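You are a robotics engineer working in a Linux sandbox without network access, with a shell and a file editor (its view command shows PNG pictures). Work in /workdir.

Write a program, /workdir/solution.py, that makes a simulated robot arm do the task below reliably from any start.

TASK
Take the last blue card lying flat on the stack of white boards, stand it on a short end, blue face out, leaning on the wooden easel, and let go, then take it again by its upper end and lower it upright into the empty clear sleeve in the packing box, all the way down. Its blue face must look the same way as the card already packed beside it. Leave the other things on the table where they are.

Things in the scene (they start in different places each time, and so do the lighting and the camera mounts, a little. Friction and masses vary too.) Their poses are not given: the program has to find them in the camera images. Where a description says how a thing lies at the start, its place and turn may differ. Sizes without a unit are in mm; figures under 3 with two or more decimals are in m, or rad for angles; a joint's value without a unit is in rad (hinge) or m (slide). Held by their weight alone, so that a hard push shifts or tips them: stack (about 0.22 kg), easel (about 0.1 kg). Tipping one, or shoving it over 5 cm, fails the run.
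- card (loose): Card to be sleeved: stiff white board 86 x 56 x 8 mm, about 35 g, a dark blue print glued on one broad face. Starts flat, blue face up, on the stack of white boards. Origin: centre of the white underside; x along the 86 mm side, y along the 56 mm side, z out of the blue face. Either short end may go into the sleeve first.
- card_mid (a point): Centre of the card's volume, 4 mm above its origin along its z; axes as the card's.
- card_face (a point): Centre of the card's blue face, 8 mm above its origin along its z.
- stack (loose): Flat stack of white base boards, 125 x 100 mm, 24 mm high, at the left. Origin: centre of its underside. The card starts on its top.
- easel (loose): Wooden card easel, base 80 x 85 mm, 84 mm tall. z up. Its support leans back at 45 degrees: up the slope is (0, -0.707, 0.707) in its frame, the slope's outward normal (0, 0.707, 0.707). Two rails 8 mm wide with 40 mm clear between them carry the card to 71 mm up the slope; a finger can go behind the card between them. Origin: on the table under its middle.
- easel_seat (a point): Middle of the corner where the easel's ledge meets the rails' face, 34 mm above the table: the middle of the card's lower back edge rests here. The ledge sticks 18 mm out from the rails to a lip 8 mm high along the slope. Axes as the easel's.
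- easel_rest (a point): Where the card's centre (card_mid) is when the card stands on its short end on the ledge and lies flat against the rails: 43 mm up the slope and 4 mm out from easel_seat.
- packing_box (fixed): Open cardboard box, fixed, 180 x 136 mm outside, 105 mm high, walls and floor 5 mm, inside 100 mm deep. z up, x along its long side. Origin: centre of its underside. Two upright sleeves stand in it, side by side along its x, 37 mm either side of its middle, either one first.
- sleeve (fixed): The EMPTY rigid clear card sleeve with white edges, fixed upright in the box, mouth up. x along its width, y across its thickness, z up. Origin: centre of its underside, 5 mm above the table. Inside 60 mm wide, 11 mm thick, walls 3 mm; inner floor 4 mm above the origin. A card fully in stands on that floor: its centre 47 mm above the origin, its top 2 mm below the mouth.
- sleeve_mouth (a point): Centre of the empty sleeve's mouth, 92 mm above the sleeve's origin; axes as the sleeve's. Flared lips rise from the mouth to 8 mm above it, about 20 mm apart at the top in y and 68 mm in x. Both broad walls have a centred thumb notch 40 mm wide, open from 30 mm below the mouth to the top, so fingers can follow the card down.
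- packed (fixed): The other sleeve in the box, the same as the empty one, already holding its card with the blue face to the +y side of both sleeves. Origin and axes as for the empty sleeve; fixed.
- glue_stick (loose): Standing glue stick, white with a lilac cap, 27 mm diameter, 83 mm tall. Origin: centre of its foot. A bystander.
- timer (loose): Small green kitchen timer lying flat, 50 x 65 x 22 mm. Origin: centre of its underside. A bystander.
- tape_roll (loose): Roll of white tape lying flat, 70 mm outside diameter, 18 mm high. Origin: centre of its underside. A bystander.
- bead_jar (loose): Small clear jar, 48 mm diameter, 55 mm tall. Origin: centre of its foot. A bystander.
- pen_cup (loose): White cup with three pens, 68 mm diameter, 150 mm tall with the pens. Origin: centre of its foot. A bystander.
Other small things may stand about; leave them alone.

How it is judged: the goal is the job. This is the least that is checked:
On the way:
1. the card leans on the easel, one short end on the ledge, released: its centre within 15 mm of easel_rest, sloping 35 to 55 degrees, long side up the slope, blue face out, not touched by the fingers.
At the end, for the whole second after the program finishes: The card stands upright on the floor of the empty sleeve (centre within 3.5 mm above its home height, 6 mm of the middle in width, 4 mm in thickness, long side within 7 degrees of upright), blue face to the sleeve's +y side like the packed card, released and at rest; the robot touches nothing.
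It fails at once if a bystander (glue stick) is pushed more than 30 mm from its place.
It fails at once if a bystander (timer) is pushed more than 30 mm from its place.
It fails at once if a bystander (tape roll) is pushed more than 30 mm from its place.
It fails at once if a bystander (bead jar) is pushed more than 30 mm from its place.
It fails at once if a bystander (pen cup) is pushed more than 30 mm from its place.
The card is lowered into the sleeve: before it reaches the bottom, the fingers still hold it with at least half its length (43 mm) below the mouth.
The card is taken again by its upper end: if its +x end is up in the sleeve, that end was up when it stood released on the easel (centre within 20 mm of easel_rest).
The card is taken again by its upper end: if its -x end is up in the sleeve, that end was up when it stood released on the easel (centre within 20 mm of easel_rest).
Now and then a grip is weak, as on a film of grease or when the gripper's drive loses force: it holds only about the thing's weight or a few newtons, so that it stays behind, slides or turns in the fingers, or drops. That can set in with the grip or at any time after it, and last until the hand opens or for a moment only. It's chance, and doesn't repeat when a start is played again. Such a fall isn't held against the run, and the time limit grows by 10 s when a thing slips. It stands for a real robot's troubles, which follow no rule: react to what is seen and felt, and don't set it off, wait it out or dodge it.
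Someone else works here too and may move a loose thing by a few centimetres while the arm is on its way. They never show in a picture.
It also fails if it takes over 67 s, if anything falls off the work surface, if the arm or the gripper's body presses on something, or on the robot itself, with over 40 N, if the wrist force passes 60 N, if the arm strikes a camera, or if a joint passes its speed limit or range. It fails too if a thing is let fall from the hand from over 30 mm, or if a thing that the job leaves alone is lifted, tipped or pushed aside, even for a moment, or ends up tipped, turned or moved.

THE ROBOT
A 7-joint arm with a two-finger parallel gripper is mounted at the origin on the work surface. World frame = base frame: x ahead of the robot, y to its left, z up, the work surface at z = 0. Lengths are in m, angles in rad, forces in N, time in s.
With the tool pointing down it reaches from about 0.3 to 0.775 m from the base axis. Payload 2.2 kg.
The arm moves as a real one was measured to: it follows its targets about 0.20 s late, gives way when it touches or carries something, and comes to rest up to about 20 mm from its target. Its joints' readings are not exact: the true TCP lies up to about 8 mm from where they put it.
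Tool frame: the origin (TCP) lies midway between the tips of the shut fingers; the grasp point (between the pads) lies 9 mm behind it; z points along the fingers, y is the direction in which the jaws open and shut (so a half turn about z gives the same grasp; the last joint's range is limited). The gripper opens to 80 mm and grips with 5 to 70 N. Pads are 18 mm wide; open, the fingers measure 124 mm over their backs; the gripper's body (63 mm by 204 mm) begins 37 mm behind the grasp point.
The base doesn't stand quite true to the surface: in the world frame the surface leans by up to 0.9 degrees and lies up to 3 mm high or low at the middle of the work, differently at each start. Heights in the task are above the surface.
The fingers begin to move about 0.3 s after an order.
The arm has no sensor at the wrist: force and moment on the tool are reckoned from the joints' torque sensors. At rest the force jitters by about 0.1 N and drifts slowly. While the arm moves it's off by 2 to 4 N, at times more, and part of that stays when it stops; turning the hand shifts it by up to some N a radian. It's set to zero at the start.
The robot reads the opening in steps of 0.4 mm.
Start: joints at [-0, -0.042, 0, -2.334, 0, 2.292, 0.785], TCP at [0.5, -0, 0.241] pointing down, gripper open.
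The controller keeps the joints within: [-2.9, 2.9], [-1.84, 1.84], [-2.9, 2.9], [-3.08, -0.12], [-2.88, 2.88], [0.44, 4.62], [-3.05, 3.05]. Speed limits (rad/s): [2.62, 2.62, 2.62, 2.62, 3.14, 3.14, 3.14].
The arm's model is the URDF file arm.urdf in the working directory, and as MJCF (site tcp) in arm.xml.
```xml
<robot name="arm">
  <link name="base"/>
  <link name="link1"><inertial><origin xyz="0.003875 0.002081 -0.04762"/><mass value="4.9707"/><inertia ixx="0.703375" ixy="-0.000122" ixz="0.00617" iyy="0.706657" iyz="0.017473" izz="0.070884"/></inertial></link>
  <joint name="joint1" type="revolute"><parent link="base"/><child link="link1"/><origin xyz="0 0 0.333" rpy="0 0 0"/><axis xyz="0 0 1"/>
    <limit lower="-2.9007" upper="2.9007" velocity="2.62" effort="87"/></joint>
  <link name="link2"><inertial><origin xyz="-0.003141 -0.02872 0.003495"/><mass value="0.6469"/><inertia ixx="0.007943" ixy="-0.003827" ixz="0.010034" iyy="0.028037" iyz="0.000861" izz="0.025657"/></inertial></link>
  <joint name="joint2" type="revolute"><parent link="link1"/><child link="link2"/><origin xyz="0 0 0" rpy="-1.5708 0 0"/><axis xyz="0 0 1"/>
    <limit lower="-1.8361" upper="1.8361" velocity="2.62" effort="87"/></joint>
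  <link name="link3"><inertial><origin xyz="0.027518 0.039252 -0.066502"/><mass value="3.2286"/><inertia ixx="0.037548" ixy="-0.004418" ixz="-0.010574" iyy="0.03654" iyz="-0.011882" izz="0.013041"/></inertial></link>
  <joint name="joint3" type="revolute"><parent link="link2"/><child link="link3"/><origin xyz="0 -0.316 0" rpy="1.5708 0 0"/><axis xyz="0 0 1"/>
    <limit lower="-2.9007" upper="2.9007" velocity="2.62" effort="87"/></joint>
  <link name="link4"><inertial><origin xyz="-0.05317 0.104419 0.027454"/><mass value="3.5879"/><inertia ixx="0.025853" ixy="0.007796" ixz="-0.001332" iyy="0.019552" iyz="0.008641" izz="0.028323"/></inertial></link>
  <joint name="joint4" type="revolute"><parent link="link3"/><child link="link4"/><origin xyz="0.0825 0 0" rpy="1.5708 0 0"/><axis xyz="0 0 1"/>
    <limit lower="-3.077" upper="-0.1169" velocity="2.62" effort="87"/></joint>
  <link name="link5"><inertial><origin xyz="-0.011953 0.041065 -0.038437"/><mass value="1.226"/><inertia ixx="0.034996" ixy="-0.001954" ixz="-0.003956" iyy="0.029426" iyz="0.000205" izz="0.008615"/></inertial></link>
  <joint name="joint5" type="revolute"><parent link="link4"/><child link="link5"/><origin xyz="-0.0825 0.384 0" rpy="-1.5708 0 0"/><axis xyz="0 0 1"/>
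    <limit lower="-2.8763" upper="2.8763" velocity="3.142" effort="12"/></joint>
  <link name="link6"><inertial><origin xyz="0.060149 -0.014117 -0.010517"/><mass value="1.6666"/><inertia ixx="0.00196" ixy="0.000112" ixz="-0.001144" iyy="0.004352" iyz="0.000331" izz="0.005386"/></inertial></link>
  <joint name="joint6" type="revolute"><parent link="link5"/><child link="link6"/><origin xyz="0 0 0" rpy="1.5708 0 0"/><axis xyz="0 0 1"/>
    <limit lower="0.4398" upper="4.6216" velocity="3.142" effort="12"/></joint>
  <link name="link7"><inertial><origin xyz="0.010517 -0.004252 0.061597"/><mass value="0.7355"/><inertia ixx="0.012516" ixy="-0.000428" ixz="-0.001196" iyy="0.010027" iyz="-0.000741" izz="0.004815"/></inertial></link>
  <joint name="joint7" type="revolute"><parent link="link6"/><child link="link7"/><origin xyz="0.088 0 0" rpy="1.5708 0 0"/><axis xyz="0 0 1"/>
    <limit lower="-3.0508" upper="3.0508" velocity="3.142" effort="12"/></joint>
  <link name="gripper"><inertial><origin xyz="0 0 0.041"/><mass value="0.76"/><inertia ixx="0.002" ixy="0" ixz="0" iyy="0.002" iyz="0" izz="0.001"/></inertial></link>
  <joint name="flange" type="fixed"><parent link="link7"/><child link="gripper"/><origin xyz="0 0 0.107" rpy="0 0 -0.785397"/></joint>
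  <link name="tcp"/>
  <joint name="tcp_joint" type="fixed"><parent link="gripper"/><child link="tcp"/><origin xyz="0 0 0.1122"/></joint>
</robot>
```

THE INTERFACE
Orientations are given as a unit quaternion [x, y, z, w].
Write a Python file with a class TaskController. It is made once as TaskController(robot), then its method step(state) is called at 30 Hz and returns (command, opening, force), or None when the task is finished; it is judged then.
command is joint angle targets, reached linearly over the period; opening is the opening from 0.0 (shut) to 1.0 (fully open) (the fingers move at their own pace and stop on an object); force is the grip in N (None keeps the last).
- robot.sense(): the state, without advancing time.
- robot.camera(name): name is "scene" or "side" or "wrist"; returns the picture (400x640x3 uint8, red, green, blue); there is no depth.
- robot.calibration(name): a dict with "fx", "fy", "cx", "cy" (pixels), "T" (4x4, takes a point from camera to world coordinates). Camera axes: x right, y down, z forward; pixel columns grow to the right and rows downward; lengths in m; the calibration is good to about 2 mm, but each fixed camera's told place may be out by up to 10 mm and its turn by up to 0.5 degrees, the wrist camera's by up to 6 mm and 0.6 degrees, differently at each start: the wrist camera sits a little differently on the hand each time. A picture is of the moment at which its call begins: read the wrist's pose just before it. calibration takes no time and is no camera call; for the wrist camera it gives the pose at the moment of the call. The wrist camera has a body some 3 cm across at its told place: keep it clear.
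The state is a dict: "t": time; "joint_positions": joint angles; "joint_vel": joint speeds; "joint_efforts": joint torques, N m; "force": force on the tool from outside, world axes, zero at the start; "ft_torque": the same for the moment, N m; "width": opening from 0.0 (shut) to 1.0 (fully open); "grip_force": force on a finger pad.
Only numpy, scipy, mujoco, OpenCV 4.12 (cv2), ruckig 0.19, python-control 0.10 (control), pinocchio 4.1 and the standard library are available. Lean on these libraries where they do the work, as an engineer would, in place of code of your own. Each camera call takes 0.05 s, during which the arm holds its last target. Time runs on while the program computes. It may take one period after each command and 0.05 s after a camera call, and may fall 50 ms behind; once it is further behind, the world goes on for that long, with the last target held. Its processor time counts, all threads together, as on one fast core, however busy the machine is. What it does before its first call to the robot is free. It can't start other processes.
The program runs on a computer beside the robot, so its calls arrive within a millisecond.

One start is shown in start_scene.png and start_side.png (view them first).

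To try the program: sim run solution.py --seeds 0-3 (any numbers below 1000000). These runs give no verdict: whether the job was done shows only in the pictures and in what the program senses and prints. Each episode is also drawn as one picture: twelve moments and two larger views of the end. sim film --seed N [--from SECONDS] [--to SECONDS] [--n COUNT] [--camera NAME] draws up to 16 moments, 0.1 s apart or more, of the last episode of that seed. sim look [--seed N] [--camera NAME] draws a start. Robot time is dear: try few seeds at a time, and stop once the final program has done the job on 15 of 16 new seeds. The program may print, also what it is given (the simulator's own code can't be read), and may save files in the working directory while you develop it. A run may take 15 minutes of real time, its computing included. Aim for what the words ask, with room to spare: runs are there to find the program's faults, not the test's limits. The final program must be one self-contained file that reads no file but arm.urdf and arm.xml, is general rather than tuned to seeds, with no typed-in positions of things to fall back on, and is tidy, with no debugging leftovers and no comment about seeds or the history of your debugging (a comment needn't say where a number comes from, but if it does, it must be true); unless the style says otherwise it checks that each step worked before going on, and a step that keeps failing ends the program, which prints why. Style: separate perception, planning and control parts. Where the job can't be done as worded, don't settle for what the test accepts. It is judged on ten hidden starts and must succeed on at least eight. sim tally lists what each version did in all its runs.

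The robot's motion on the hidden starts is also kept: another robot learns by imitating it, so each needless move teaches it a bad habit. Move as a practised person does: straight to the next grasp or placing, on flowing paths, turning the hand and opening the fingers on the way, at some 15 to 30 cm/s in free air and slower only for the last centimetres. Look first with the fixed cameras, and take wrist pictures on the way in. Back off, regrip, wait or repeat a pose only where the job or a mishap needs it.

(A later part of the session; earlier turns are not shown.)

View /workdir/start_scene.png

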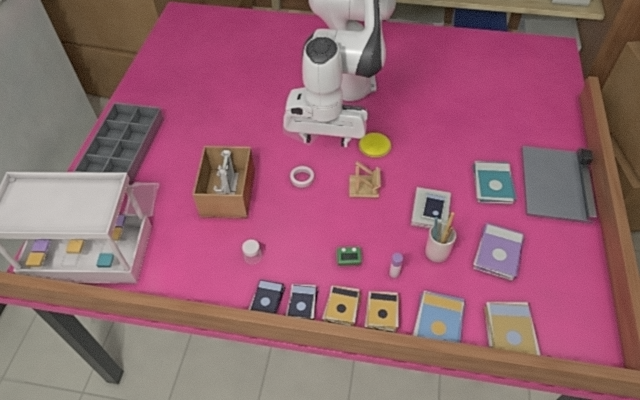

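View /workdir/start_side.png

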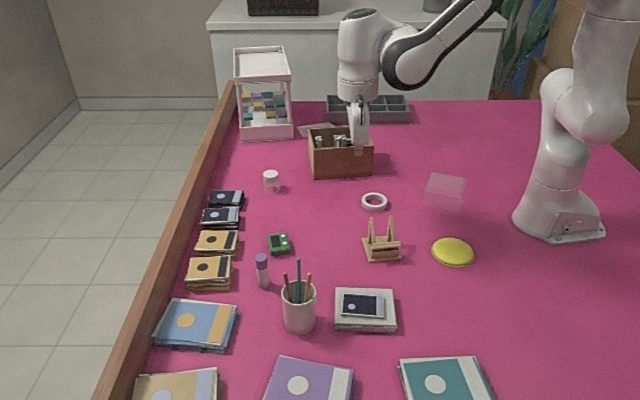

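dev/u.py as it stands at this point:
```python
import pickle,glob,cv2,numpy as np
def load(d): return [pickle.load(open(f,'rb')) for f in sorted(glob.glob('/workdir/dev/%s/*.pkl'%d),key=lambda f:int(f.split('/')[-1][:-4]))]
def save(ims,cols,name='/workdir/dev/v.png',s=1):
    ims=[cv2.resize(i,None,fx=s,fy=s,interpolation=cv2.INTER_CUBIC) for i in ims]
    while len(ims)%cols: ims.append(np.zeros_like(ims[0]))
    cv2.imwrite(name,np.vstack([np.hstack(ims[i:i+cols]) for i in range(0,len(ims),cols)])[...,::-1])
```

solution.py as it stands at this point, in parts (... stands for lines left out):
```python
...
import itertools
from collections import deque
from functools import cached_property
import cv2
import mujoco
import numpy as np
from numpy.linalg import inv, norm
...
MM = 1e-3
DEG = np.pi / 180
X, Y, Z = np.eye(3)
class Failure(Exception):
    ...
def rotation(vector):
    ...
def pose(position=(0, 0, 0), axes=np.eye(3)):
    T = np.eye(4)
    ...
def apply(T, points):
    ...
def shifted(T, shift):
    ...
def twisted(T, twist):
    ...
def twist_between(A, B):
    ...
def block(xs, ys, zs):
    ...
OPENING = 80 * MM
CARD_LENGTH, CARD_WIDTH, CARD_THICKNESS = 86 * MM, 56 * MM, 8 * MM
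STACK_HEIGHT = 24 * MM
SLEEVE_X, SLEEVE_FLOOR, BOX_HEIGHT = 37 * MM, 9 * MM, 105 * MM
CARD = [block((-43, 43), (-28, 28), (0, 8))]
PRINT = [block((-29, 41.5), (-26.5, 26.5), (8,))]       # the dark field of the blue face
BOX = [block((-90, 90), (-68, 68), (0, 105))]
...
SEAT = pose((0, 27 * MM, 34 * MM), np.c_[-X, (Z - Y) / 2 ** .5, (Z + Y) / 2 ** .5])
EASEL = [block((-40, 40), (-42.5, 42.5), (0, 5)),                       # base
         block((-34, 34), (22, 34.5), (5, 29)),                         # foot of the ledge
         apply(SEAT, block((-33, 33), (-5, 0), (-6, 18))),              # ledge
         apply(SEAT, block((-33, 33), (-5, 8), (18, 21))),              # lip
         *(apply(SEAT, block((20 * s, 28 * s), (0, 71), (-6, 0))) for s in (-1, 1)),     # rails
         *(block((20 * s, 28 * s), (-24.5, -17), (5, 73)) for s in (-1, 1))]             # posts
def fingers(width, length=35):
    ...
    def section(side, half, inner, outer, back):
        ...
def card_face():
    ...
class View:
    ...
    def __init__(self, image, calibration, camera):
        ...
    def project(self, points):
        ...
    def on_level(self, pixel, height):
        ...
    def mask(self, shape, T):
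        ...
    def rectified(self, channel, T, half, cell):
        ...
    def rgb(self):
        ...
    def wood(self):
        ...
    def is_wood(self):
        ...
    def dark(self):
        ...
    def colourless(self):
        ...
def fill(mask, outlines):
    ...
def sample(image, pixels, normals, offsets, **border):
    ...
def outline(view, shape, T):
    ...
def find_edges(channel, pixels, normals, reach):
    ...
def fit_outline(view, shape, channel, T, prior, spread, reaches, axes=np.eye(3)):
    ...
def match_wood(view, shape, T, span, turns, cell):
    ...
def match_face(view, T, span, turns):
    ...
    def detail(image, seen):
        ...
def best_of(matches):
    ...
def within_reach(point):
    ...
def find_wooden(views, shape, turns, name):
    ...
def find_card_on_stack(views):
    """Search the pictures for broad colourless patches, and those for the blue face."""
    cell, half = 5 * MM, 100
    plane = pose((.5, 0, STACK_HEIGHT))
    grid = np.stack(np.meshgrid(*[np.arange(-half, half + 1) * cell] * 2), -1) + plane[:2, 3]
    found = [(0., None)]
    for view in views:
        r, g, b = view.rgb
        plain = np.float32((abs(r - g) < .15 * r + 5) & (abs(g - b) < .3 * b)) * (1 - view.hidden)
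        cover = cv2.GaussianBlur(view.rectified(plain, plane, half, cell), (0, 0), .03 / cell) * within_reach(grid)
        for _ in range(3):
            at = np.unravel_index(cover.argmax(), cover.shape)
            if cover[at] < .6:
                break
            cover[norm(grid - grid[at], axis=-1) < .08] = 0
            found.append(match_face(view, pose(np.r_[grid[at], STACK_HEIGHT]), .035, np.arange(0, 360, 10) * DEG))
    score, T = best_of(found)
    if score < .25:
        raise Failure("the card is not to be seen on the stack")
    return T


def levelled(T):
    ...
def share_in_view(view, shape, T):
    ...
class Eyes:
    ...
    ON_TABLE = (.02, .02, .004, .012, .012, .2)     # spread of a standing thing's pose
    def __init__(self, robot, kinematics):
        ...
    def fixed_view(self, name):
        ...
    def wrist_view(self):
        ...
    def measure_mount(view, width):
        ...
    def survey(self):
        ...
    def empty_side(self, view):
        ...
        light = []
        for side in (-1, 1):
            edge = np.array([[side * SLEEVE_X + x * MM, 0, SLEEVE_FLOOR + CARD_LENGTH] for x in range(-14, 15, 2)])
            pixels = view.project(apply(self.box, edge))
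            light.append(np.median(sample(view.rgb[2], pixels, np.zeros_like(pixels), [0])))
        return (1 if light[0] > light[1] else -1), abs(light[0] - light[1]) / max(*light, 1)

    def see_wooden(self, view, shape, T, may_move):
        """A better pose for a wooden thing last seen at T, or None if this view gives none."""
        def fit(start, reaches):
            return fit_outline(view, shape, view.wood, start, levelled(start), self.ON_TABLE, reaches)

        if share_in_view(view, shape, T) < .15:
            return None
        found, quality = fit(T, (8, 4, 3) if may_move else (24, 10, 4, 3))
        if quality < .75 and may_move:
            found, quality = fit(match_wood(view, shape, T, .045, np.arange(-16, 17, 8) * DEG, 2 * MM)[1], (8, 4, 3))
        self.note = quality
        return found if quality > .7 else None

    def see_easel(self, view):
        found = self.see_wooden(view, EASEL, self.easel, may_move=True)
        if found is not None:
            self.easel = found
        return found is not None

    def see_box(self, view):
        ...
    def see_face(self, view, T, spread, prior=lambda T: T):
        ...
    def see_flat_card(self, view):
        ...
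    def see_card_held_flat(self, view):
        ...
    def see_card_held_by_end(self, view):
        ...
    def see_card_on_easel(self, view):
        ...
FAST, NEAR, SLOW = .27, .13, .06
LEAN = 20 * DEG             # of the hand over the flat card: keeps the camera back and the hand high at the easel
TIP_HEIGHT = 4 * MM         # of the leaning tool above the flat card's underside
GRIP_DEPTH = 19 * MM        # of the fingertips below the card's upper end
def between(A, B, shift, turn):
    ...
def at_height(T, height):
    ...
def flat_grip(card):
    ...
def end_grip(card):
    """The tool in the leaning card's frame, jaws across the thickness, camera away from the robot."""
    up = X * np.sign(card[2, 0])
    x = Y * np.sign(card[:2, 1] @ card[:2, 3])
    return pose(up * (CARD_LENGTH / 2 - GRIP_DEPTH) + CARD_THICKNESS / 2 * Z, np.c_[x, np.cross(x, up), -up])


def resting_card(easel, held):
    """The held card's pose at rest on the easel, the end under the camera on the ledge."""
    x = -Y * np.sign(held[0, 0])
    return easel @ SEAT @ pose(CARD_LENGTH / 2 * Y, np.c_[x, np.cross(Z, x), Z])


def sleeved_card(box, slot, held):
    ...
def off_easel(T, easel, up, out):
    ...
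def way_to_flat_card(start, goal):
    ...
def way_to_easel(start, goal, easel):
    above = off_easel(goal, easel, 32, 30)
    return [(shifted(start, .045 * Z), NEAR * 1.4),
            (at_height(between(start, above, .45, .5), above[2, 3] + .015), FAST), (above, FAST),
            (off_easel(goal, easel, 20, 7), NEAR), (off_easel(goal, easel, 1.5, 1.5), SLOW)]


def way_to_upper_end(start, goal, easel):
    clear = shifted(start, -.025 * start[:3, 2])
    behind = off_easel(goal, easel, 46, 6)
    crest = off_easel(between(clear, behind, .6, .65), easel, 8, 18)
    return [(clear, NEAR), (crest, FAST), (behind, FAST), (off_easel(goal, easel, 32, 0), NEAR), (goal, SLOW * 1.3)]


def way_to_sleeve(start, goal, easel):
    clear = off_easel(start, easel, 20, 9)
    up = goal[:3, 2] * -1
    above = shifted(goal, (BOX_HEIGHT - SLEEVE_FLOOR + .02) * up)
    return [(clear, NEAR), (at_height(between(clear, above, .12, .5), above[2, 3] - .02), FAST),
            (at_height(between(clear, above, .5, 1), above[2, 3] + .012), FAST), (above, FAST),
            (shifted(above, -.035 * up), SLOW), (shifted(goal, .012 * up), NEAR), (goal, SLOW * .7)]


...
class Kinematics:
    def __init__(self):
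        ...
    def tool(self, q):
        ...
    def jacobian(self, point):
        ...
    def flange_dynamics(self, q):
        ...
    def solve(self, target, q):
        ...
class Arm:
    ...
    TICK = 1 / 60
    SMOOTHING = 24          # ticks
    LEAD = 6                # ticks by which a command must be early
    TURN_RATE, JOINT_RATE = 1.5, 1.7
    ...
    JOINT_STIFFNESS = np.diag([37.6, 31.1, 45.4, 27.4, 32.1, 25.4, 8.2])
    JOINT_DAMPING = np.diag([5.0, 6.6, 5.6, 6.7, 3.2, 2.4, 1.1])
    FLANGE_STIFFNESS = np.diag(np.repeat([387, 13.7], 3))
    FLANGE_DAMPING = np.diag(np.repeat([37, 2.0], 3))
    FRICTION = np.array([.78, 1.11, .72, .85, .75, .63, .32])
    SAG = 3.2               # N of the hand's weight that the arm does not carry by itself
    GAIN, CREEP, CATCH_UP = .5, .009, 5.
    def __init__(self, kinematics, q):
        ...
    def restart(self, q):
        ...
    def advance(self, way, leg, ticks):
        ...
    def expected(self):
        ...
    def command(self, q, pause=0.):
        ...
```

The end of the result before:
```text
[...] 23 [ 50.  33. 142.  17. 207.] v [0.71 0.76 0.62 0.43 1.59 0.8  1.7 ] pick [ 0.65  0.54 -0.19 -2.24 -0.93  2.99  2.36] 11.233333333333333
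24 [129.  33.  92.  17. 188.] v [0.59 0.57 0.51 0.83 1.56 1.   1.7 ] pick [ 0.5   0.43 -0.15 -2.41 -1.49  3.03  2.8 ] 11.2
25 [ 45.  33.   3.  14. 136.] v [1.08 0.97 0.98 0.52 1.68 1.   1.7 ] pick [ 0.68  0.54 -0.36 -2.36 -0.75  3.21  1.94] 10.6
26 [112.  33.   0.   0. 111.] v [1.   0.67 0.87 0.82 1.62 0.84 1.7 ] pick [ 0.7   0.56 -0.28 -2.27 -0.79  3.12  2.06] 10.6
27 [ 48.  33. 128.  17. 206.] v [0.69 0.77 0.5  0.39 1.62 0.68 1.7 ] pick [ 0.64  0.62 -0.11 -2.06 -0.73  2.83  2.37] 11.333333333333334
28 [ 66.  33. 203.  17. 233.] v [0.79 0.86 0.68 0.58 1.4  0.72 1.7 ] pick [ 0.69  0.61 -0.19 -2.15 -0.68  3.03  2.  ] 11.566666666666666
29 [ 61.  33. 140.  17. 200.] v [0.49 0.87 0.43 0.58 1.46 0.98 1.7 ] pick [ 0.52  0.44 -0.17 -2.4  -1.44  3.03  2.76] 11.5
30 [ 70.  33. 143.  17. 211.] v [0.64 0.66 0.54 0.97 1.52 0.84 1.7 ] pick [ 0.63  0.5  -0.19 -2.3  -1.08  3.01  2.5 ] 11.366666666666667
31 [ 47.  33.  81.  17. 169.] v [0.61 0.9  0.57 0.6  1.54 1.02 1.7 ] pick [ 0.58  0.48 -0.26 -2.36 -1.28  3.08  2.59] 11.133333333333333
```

```bash
cd /workdir; python - <<'E'
s=open('solution.py').read()
s=s.replace("""            found.append(match_face(view, pose(np.r_[grid[at], STACK_HEIGHT]), .035, np.arange(0, 360, 10) * DEG))
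""","""            _, T = match_face(view, pose(np.r_[grid[at], STACK_HEIGHT]), .035, np.arange(0, 360, 8) * DEG)
            found.append(match_face(view, T, 3 * MM, np.arange(-4, 5, 2) * DEG))
""")
s=s.replace('''def resting_card(easel, held):''','''def raised(card, angle):
    """The leaning card swung towards upright about its lower edge."""
    up = np.sign(card[2, 0])
    edge = pose((-up * CARD_LENGTH / 2, 0, CARD_THICKNESS / 2))
    return card @ edge @ pose(axes=rotation(-up * angle * Y)) @ inv(edge)


def swing_needed(card, box):
    """How far the closing fingers must swing the leaning card up for the hand to stay off the box."""
    hand = block((-25, 0, 25), (-102, 102), range(-150, -45, 13))       # with the stretch it comes in by
    for angle in np.arange(0, 21, 4) * DEG:
        local = apply(inv(box) @ raised(card, angle) @ end_grip(card), hand)
        outside = np.maximum(BOX[0].min(0) - local, local - BOX[0].max(0)).clip(0)
        if norm(outside, axis=1).min() > .012:
            break
    return angle


def resting_card(easel, held):''')
a=s.index('def way_to_upper_end'); b=s.index('def way_to_sleeve')
s=s[:a]+'''def way_to_upper_end(start, goal, easel):
    clear = shifted(start, -.025 * start[:3, 2])
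    behind = off_easel(goal @ pose(-.044 * Z), easel, 0, 6)
    crest = off_easel(between(clear, behind, .6, .65), easel, 8, 18)
    return [(clear, NEAR), (crest, FAST), (behind, FAST), (goal @ pose(-.032 * Z), NEAR), (goal, SLOW * 1.3)]


'''+s[b:]
s+='''

# ---------------------------------------------------------------------------- task

class TaskController:
    GRIP_FORCE = 25.
    LOOK_EVERY = 8          # steps

    def __init__(self, robot):
        self.robot = robot
        self.kinematics = Kinematics()
        self.eyes = Eyes(robot, self.kinematics)
        self.opening = OPENING
        self.ticks = 2
        self.job = self.run()

    def step(self, state):
        self.state = state
        try:
            return next(self.job, None)
        except Failure as failure:
            print(f"Stopped at {state['t']:.1f} s: {failure}.")
            return None

    @property
    def tool(self):
        return self.kinematics.tool(self.state["joint_positions"])

    @property
    def width(self):
        return self.state["width"] * OPENING

    def act(self, way=(), leg=0, then_look=False):
        """One control period. Returns the leg reached and, if asked for, a wrist picture."""
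        leg = self.arm.advance(way, leg, self.ticks)
        command = self.arm.command(self.state["joint_positions"], .05 * then_look)
        yield command, self.opening / OPENING, self.GRIP_FORCE
        self.ticks, view = 2, None
        if then_look:
            view = self.eyes.wrist_view()
            self.ticks, self.state = 5, self.robot.sense()
        return leg, view

    def follow(self, plan, see=None, feel=None, within=1.5 * MM):
        """Go along the way that `plan` gives, planning it again after each picture."""
        way, leg, waited = plan(), 0, 0
        for count in itertools.count():
            leg, view = yield from self.act(way, leg, see is not None and count % self.LOOK_EVERY == 3)
            if feel:
                feel(leg)
            if view is not None and see(view):
                before, way = way[-1][0], plan()
                change = norm(twist_between(before, way[-1][0])[:3])
                leg = min(leg, len(way) - (2 if change > 5 * MM else 1))
            waited = waited + 1 if leg == len(way) else 0
            if norm(twist_between(self.tool, way[-1][0])[:3]) < within or waited > 30:
                self.arm.advance(way, leg, 0)
                self.way = way
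                return

    def wait(self, done, limit):
        """Hold the last pose until `done`; tells whether that came within `limit` seconds."""
        end = self.state["t"] + limit
        while not done() and self.state["t"] < end:
            yield from self.act(self.way[-1:])
        return done()

    def close(self, size):
        self.opening = 0.
        yield from self.wait(lambda: self.state["grip_force"] > .7 * self.GRIP_FORCE, 2)
        if abs(self.width - size) > 2.5 * MM:
            raise Failure("missed")

    def release(self, opening):
        width, self.opening = self.width, opening
        yield from self.wait(lambda: self.width > width + 6 * MM, 1.5)
        self.eyes.card, self.eyes.held = self.tool @ self.eyes.held, None

    def run(self):
        eyes = self.eyes
        self.arm = Arm(self.kinematics, self.state["joint_positions"])
        eyes.survey()
        self.state = self.robot.sense()

        start = self.arm.lead_pose
        grip = flat_grip(eyes.card)
        yield from self.follow(lambda: way_to_flat_card(start, eyes.card @ grip), eyes.see_flat_card)
        yield from self.close(CARD_WIDTH)
        eyes.held = inv(self.tool) @ eyes.card

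        def see(view):
            eyes.see_card_held_flat(view)
            return eyes.see_easel(view)
        start = self.arm.lead_pose
        yield from self.follow(lambda: way_to_easel(start, resting_card(eyes.easel, eyes.held) @ inv(eyes.held),
                                                    eyes.easel), see)
        rest = resting_card(eyes.easel, eyes.held)
        yield from self.release(72 * MM)
        eyes.card = rest

        start = self.arm.lead_pose
        swing = swing_needed(eyes.card, eyes.box)
        grip = end_grip(eyes.card)

        def feel(leg):
            if leg > 1:
                self.opening = min(36 * MM + 2 * CARD_LENGTH * np.sin(swing), OPENING)
        yield from self.follow(lambda: way_to_upper_end(start, raised(eyes.card, swing) @ grip, eyes.easel),
                               eyes.see_card_on_easel, feel)
        yield from self.close(CARD_THICKNESS)
        eyes.held = inv(self.tool) @ raised(eyes.card, swing)

        def see(view):
            eyes.see_card_held_by_end(view)
            return eyes.see_box(view)
        start = self.arm.lead_pose
        yield from self.follow(lambda: way_to_sleeve(start, sleeved_card(eyes.box, eyes.slot, eyes.held)
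                                                     @ inv(eyes.held), eyes.easel), see)
        yield from self.release(24 * MM)
        way = [(self.arm.lead_pose @ pose(-.06 * Z), NEAR)]
        yield from self.follow(lambda: way, eyes.see_box, within=5 * MM)
'''
open('solution.py','w').write(s)
E
cat > dev/wrap.py <<'E'

# ---- development logging
import pickle, os, time as _time
_TC=TaskController; _LOG={'steps':[],'views':[],'calls':[]}
def _f(T): return None if T is None else np.r_[T[:3,3]*1000,np.degrees(cv2.Rodrigues(T[:3,:3].copy())[0].ravel())].round(1).tolist()
_wv=Eyes.wrist_view; _fv=Eyes.fixed_view
def _rec(s,v):
    _LOG['views'].append(dict(t=s.robot.sense()['t'],image=v.image,camera=v.camera,tool=getattr(v,'tool',None),hidden=v.hidden.copy(),focal=v.focal,centre=v.centre)); return v
Eyes.wrist_view=lambda s:_rec(s,_wv(s)); Eyes.fixed_view=lambda s,n:_rec(s,_fv(s,n))
def _w(n):
    f=getattr(Eyes,n)
    def g(s,*a,**k):
        s.note=None; b={k:getattr(s,k) for k in('card','held','easel','box','slot')}; t=_time.process_time(); r=f(s,*a,**k)
        _LOG['calls'].append(dict(n=n,v=len(_LOG['views'])-1,r=r,note=s.note,dt=_time.process_time()-t,before=b,**{k:getattr(s,k) for k in b})); return r
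    setattr(Eyes,n,g)
for _n in list(vars(Eyes)):
    if _n.startswith('see_') and _n not in('see_face','see_wooden'): _w(_n)
class TaskController(_TC):
    def step(s,st):
        try: c=_TC.step(s,st)
        except Exception:
            import traceback; print(traceback.format_exc()); c=None
        _LOG['steps'].append((st,c,s.arm.references[0].copy()))
        if c is None or st['t']>60:
            v=_LOG['views'][0]; k='%d'%(abs(v['camera'][0,3])*1e7%1e5); print('log',k)
            pickle.dump(_LOG,open('/workdir/dev/logs/%s.pkl'%k,'wb')); return None
        return c
E
cat > dev/go.sh <<'E'
cd /workdir; mkdir -p dev/logs; cat solution.py dev/wrap.py $2 > dev/logged.py; sim run dev/logged.py --seeds $1 | tee dev/last.txt | grep -v drawn
python - <<'P'
import re,os
for m in re.finditer(r'seed (\d+): .*?log (\d+)',open('/workdir/dev/last.txt').read(),re.S): os.replace('/workdir/dev/logs/%s.pkl'%m[2],'/workdir/dev/logs/s%s.pkl'%m[1])
P
E
cat > dev/show.py <<'E'
import sys; sys.path.insert(0,'/workdir')
from u import *; from solution import *
np.set_printoptions(precision=1,suppress=True,linewidth=190)
def L(s): return pickle.load(open('/workdir/dev/logs/s%s.pkl'%s,'rb'))
def V(d):
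    v=View(d['image'],dict(fx=d['focal'][0],fy=d['focal'][1],cx=d['centre'][0],cy=d['centre'][1]),d['camera']); v.hidden=d['hidden'].copy(); v.tool=d['tool']; return v
def f(T): return np.r_[T[:3,3]*1000,np.degrees(cv2.Rodrigues(T[:3,:3].copy())[0].ravel())]
def draw(v,shape,T,im,col):
    for u in outline(v,shape,T)[1]: cv2.circle(im,tuple(np.int32(u*8)),6,col,-1,cv2.LINE_AA,3)
if __name__=='__main__':
    G=L(sys.argv[1]); ims={}; t0,t1=map(float,sys.argv[2:4]) if len(sys.argv)>2 else (0,99)
    for c in G['calls']:
        d=G['views'][c['v']]; v=V(d)
        if not t0<=d['t']<=t1: continue
        im=ims.setdefault(c['v'],v.image.copy()); n=c['n']
        if 'held' in n: sh,T,P=CARD,v.tool@(c['held']),c['held']
        elif 'card' in n: sh,T=CARD,c['card']; P=T
        elif 'easel' in n: sh,T=EASEL,c['easel']; P=T
        else: sh,T=BOX,c['box']; P=T
        draw(v,sh,T,im,(0,255,0) if c['r'] else (255,255,0)); cv2.putText(im,'%.2f'%d['t'],(5,20),0,.7,(255,255,255),2)
        print('%.2f %-21s %d %s %s %.3f'%(d['t'],n,bool(c['r']),f(P),None if c['note'] is None else np.round(c['note'],2).tolist(),c['dt']), (v.tool[:3,3]*1000).round())
    ims=list(ims.values()); k=max(1,-(-len(ims)//24)); save(ims[::k],4,s=.75)
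E
cat > dev/trace.py <<'E'
from show import *
G=L(sys.argv[1]); K=Kinematics(); t0,t1=map(float,sys.argv[2:4]); k=int(sys.argv[4]) if len(sys.argv)>4 else 3
for st,c,ref in G['steps'][::k]:
    if t0<=st['t']<=t1:
        T=K.tool(st['joint_positions']); print('%.2f'%st['t'],T[:3,3]*1000,'err',twist_between(K.tool(ref),T)*[1000,1000,1000,57,57,57],'F',st['force'],'w %.1f g %.1f'%(st['width']*80,st['grip_force']),c and round(c[1]*80))
E
mv dev/trace.py dev/tr.py; bash dev/go.sh 0; python dev/show.py 0
```

View /workdir/dev/v.png

```text
seed 0: ran (14.63 s, 0.43 s of it while the program computed)
  peaks (forces smoothed over 0.04 s; joint_speed as a share of its limit): {'wrist_N': 5.17, 'joint_speed': 0.6}
  printed:
    log 13030
1 run
0.15 see_easel             1 [480.4  20.9   4.3  -0.4  -0.2 -24.2] 0.99 0.008 [498.  -0. 238.]
0.77 see_flat_card         1 [560.2 198.7  22.7  -0.2  -0.  -15.7] [0.64, 1.0] 0.005 [498.   0. 238.]
1.08 see_flat_card         1 [559.8 201.   24.6  -0.    0.  -15.6] [0.55, 1.0] 0.007 [511.  39. 207.]
1.40 see_flat_card         1 [558.6 203.8  27.8   0.1   0.1 -15.3] [0.48, 1.0] 0.012 [532. 104. 158.]
1.72 see_flat_card         1 [557.  205.   27.8   0.1   0.  -15.3] [0.74, 1.0] 0.004 [548. 166. 114.]
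2.03 see_flat_card         1 [556.1 204.7  28.1   0.1  -0.  -15.2] [0.75, 1.0] 0.003 [557. 197.  71.]
2.35 see_flat_card         1 [555.6 204.5  28.6   0.1  -0.1 -15.2] [0.76, 0.97] 0.008 [557. 205.  46.]
3.33 see_card_held_flat    1 [  -2.7   -0.2    4.3 -177.2   -0.   -31.5] 1.0 0.004 [556. 204.  34.]
3.33 see_easel             0 [480.4  20.9   4.3  -0.4  -0.2 -24.2] None 0.000 [556. 204.  34.]
3.65 see_card_held_flat    1 [  -2.7   -0.2    4.3 -177.1   -0.   -31.5] 1.0 0.003 [555. 204.  63.]
3.65 see_easel             0 [480.4  20.9   4.3  -0.4  -0.2 -24.2] None 0.000 [555. 204.  63.]
3.97 see_card_held_flat    1 [  -2.7   -0.2    4.3 -177.1   -0.1  -31.5] 0.98 0.002 [544. 175.  94.]
3.97 see_easel             1 [479.3  28.3   3.3   0.4  -0.3 -23.5] 1.0 0.008 [544. 175.  94.]
4.28 see_card_held_flat    1 [  -2.7   -0.2    4.3 -177.1   -0.   -31.4] 1.0 0.003 [528. 138. 118.]
4.28 see_easel             1 [480.5  26.6   4.8  -0.1  -0.3 -24. ] 0.94 0.008 [528. 138. 118.]
4.60 see_card_held_flat    1 [  -2.7   -0.2    4.3 -177.     0.   -31.9] 0.98 0.003 [504.  85. 123.]
4.60 see_easel             0 [480.5  26.6   4.8  -0.1  -0.3 -24. ] None 0.000 [504.  85. 123.]
4.92 see_card_held_flat    1 [  -2.7   -0.3    4.4 -177.1   -0.   -31.5] 0.98 0.002 [482.  31. 112.]
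4.92 see_easel             1 [481.5  24.3   6.1  -0.5  -0.7 -23.7] 0.94 0.008 [482.  31. 112.]
5.23 see_card_held_flat    1 [  -2.6   -0.3    4.4 -177.1   -0.   -31.4] 0.98 0.003 [479.  22.  85.]
5.23 see_easel             1 [480.7  24.9   5.6  -0.3  -0.6 -23.8] 0.92 0.008 [479.  22.  85.]
6.02 see_easel             1 [480.7  25.2   5.6  -0.3  -0.6 -23.7] 0.93 0.008 [481.  26.  75.]
6.02 see_card_on_easel     1 [478.7  21.3  68.4 -27.4  40.3  62.5] [0.51, 0.93] 0.016 [481.  26.  75.]
6.33 see_easel             1 [481.2  24.4   5.8  -0.4  -0.6 -23.9] 0.94 0.012 [485.  34.  95.]
6.33 see_card_on_easel     1 [478.6  19.7  68.1 -27.   39.8  62.3] [0.53, 0.74] 0.016 [485.  34.  95.]
6.65 see_easel             1 [480.3  22.5   5.5  -0.6  -0.2 -23.9] 0.99 0.008 [481.  26. 110.]
6.65 see_card_on_easel     1 [477.   18.4  67.1 -27.   40.9  62.3] [0.72, 0.8] 0.012 [481.  26. 110.]
6.97 see_easel             1 [478.1  21.1   4.4  -0.4  -0.  -24. ] 0.99 0.007 [476.  17. 123.]
6.97 see_card_on_easel     1 [474.8  18.4  64.8 -26.6  40.1  62.3] [0.62, 1.0] 0.011 [476.  17. 123.]
7.28 see_easel             1 [475.2  20.6   3.2  -0.1   0.2 -23.9] 0.99 0.007 [470.   3. 129.]
7.28 see_card_on_easel     1 [472.4  20.7  61.8 -26.2  40.2  62.4] [0.52, 0.87] 0.011 [470.   3. 129.]
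7.60 see_easel             1 [472.2  23.3   1.   -0.1   0.4 -24. ] 0.99 0.008 [458. -15. 117.]
7.60 see_card_on_easel     0 [469.6  23.3  59.6 -26.   40.4  62.4] 0.61 0.008 [458. -15. 117.]
7.92 see_easel             1 [472.1  23.9   1.2  -0.1   0.5 -23.9] 0.96 0.007 [461.  -4.  94.]
7.92 see_card_on_easel     0 [469.6  23.8  59.7 -26.   40.5  62.5] 0.66 0.007 [461.  -4.  94.]
8.97 see_card_held_by_end  0 [ -4.4   6.5  27.3  69.3 -69.   69.9] 0.4 0.005 [468.   8.  84.]
8.97 see_box               0 [ 506.6 -338.1    0.6    0.1   -0.   -11. ] None 0.000 [468.   8.  84.]
9.28 see_card_held_by_end  0 [ -4.4   6.5  27.3  69.3 -69.   69.9] 0.1 0.003 [463.  -4. 103.]
9.28 see_box               0 [ 506.6 -338.1    0.6    0.1   -0.   -11. ] None 0.000 [463.  -4. 103.]
9.60 see_card_held_by_end  0 [ -4.4   6.5  27.3  69.3 -69.   69.9] 0.44 0.005 [466. -31. 163.]
9.60 see_box               0 [ 506.6 -338.1    0.6    0.1   -0.   -11. ] None 0.000 [466. -31. 163.]
9.92 see_card_held_by_end  1 [ -3.8   3.7  28.   69.4 -69.2  69.6] 0.71 0.004 [467. -98. 190.]
9.92 see_box               0 [ 506.6 -338.1    0.6    0.1   -0.   -11. ] None 0.000 [467. -98. 190.]
10.23 see_card_held_by_end  1 [ -3.4   3.5  27.5  69.5 -69.3  69.6] 0.8 0.004 [ 471. -179.  206.]
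10.23 see_box               1 [ 524.5 -347.9    1.9    0.    -0.1  -11.4] 1.0 0.004 [ 471. -179.  206.]
10.55 see_card_held_by_end  0 [ -3.4   3.5  27.5  69.5 -69.3  69.6] 0.61 0.002 [ 476. -266.  201.]
10.55 see_box               1 [ 524.1 -347.7    2.3   -0.2   -0.1  -11.3] 1.0 0.004 [ 476. -266.  201.]
10.87 see_card_held_by_end  0 [ -3.4   3.5  27.5  69.5 -69.3  69.6] 0.37 0.004 [ 490. -336.  195.]
10.87 see_box               1 [ 523.1 -347.7    1.2   -0.5   -0.1  -11.3] 1.0 0.004 [ 490. -336.  195.]
11.18 see_card_held_by_end  0 [ -3.4   3.5  27.5  69.5 -69.3  69.6] 0.26 0.005 [ 490. -340.  176.]
11.18 see_box               1 [ 523.1 -347.3    1.2   -0.5   -0.1  -11.2] 1.0 0.004 [ 490. -340.  176.]
11.50 see_card_held_by_end  0 [ -3.4   3.5  27.5  69.5 -69.3  69.6] 0.15 0.003 [ 489. -339.  154.]
11.50 see_box               1 [ 523.4 -346.7    1.2   -0.6   -0.1  -11.2] 1.0 0.004 [ 489. -339.  154.]
11.82 see_card_held_by_end  0 [ -3.4   3.5  27.5  69.5 -69.3  69.6] 0.15 0.003 [ 489. -339.  114.]
11.82 see_box               1 [ 523.7 -345.     1.6   -0.    -0.2  -11.1] 1.0 0.004 [ 489. -339.  114.]
12.13 see_card_held_by_end  0 [ -3.4   3.5  27.5  69.5 -69.3  69.6] 0.0 0.001 [ 489. -339.   86.]
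12.13 see_box               1 [ 523.8 -344.5    1.8   -0.    -0.2  -11.1] 1.0 0.004 [ 489. -339.   86.]
12.82 see_box               1 [ 523.8 -344.4    1.8   -0.    -0.1  -11.1] 1.0 0.004 [ 489. -338.   81.]
13.13 see_box               1 [ 523.7 -344.9    1.6   -0.    -0.2  -11. ] 1.0 0.004 [ 491. -339.  105.]
```

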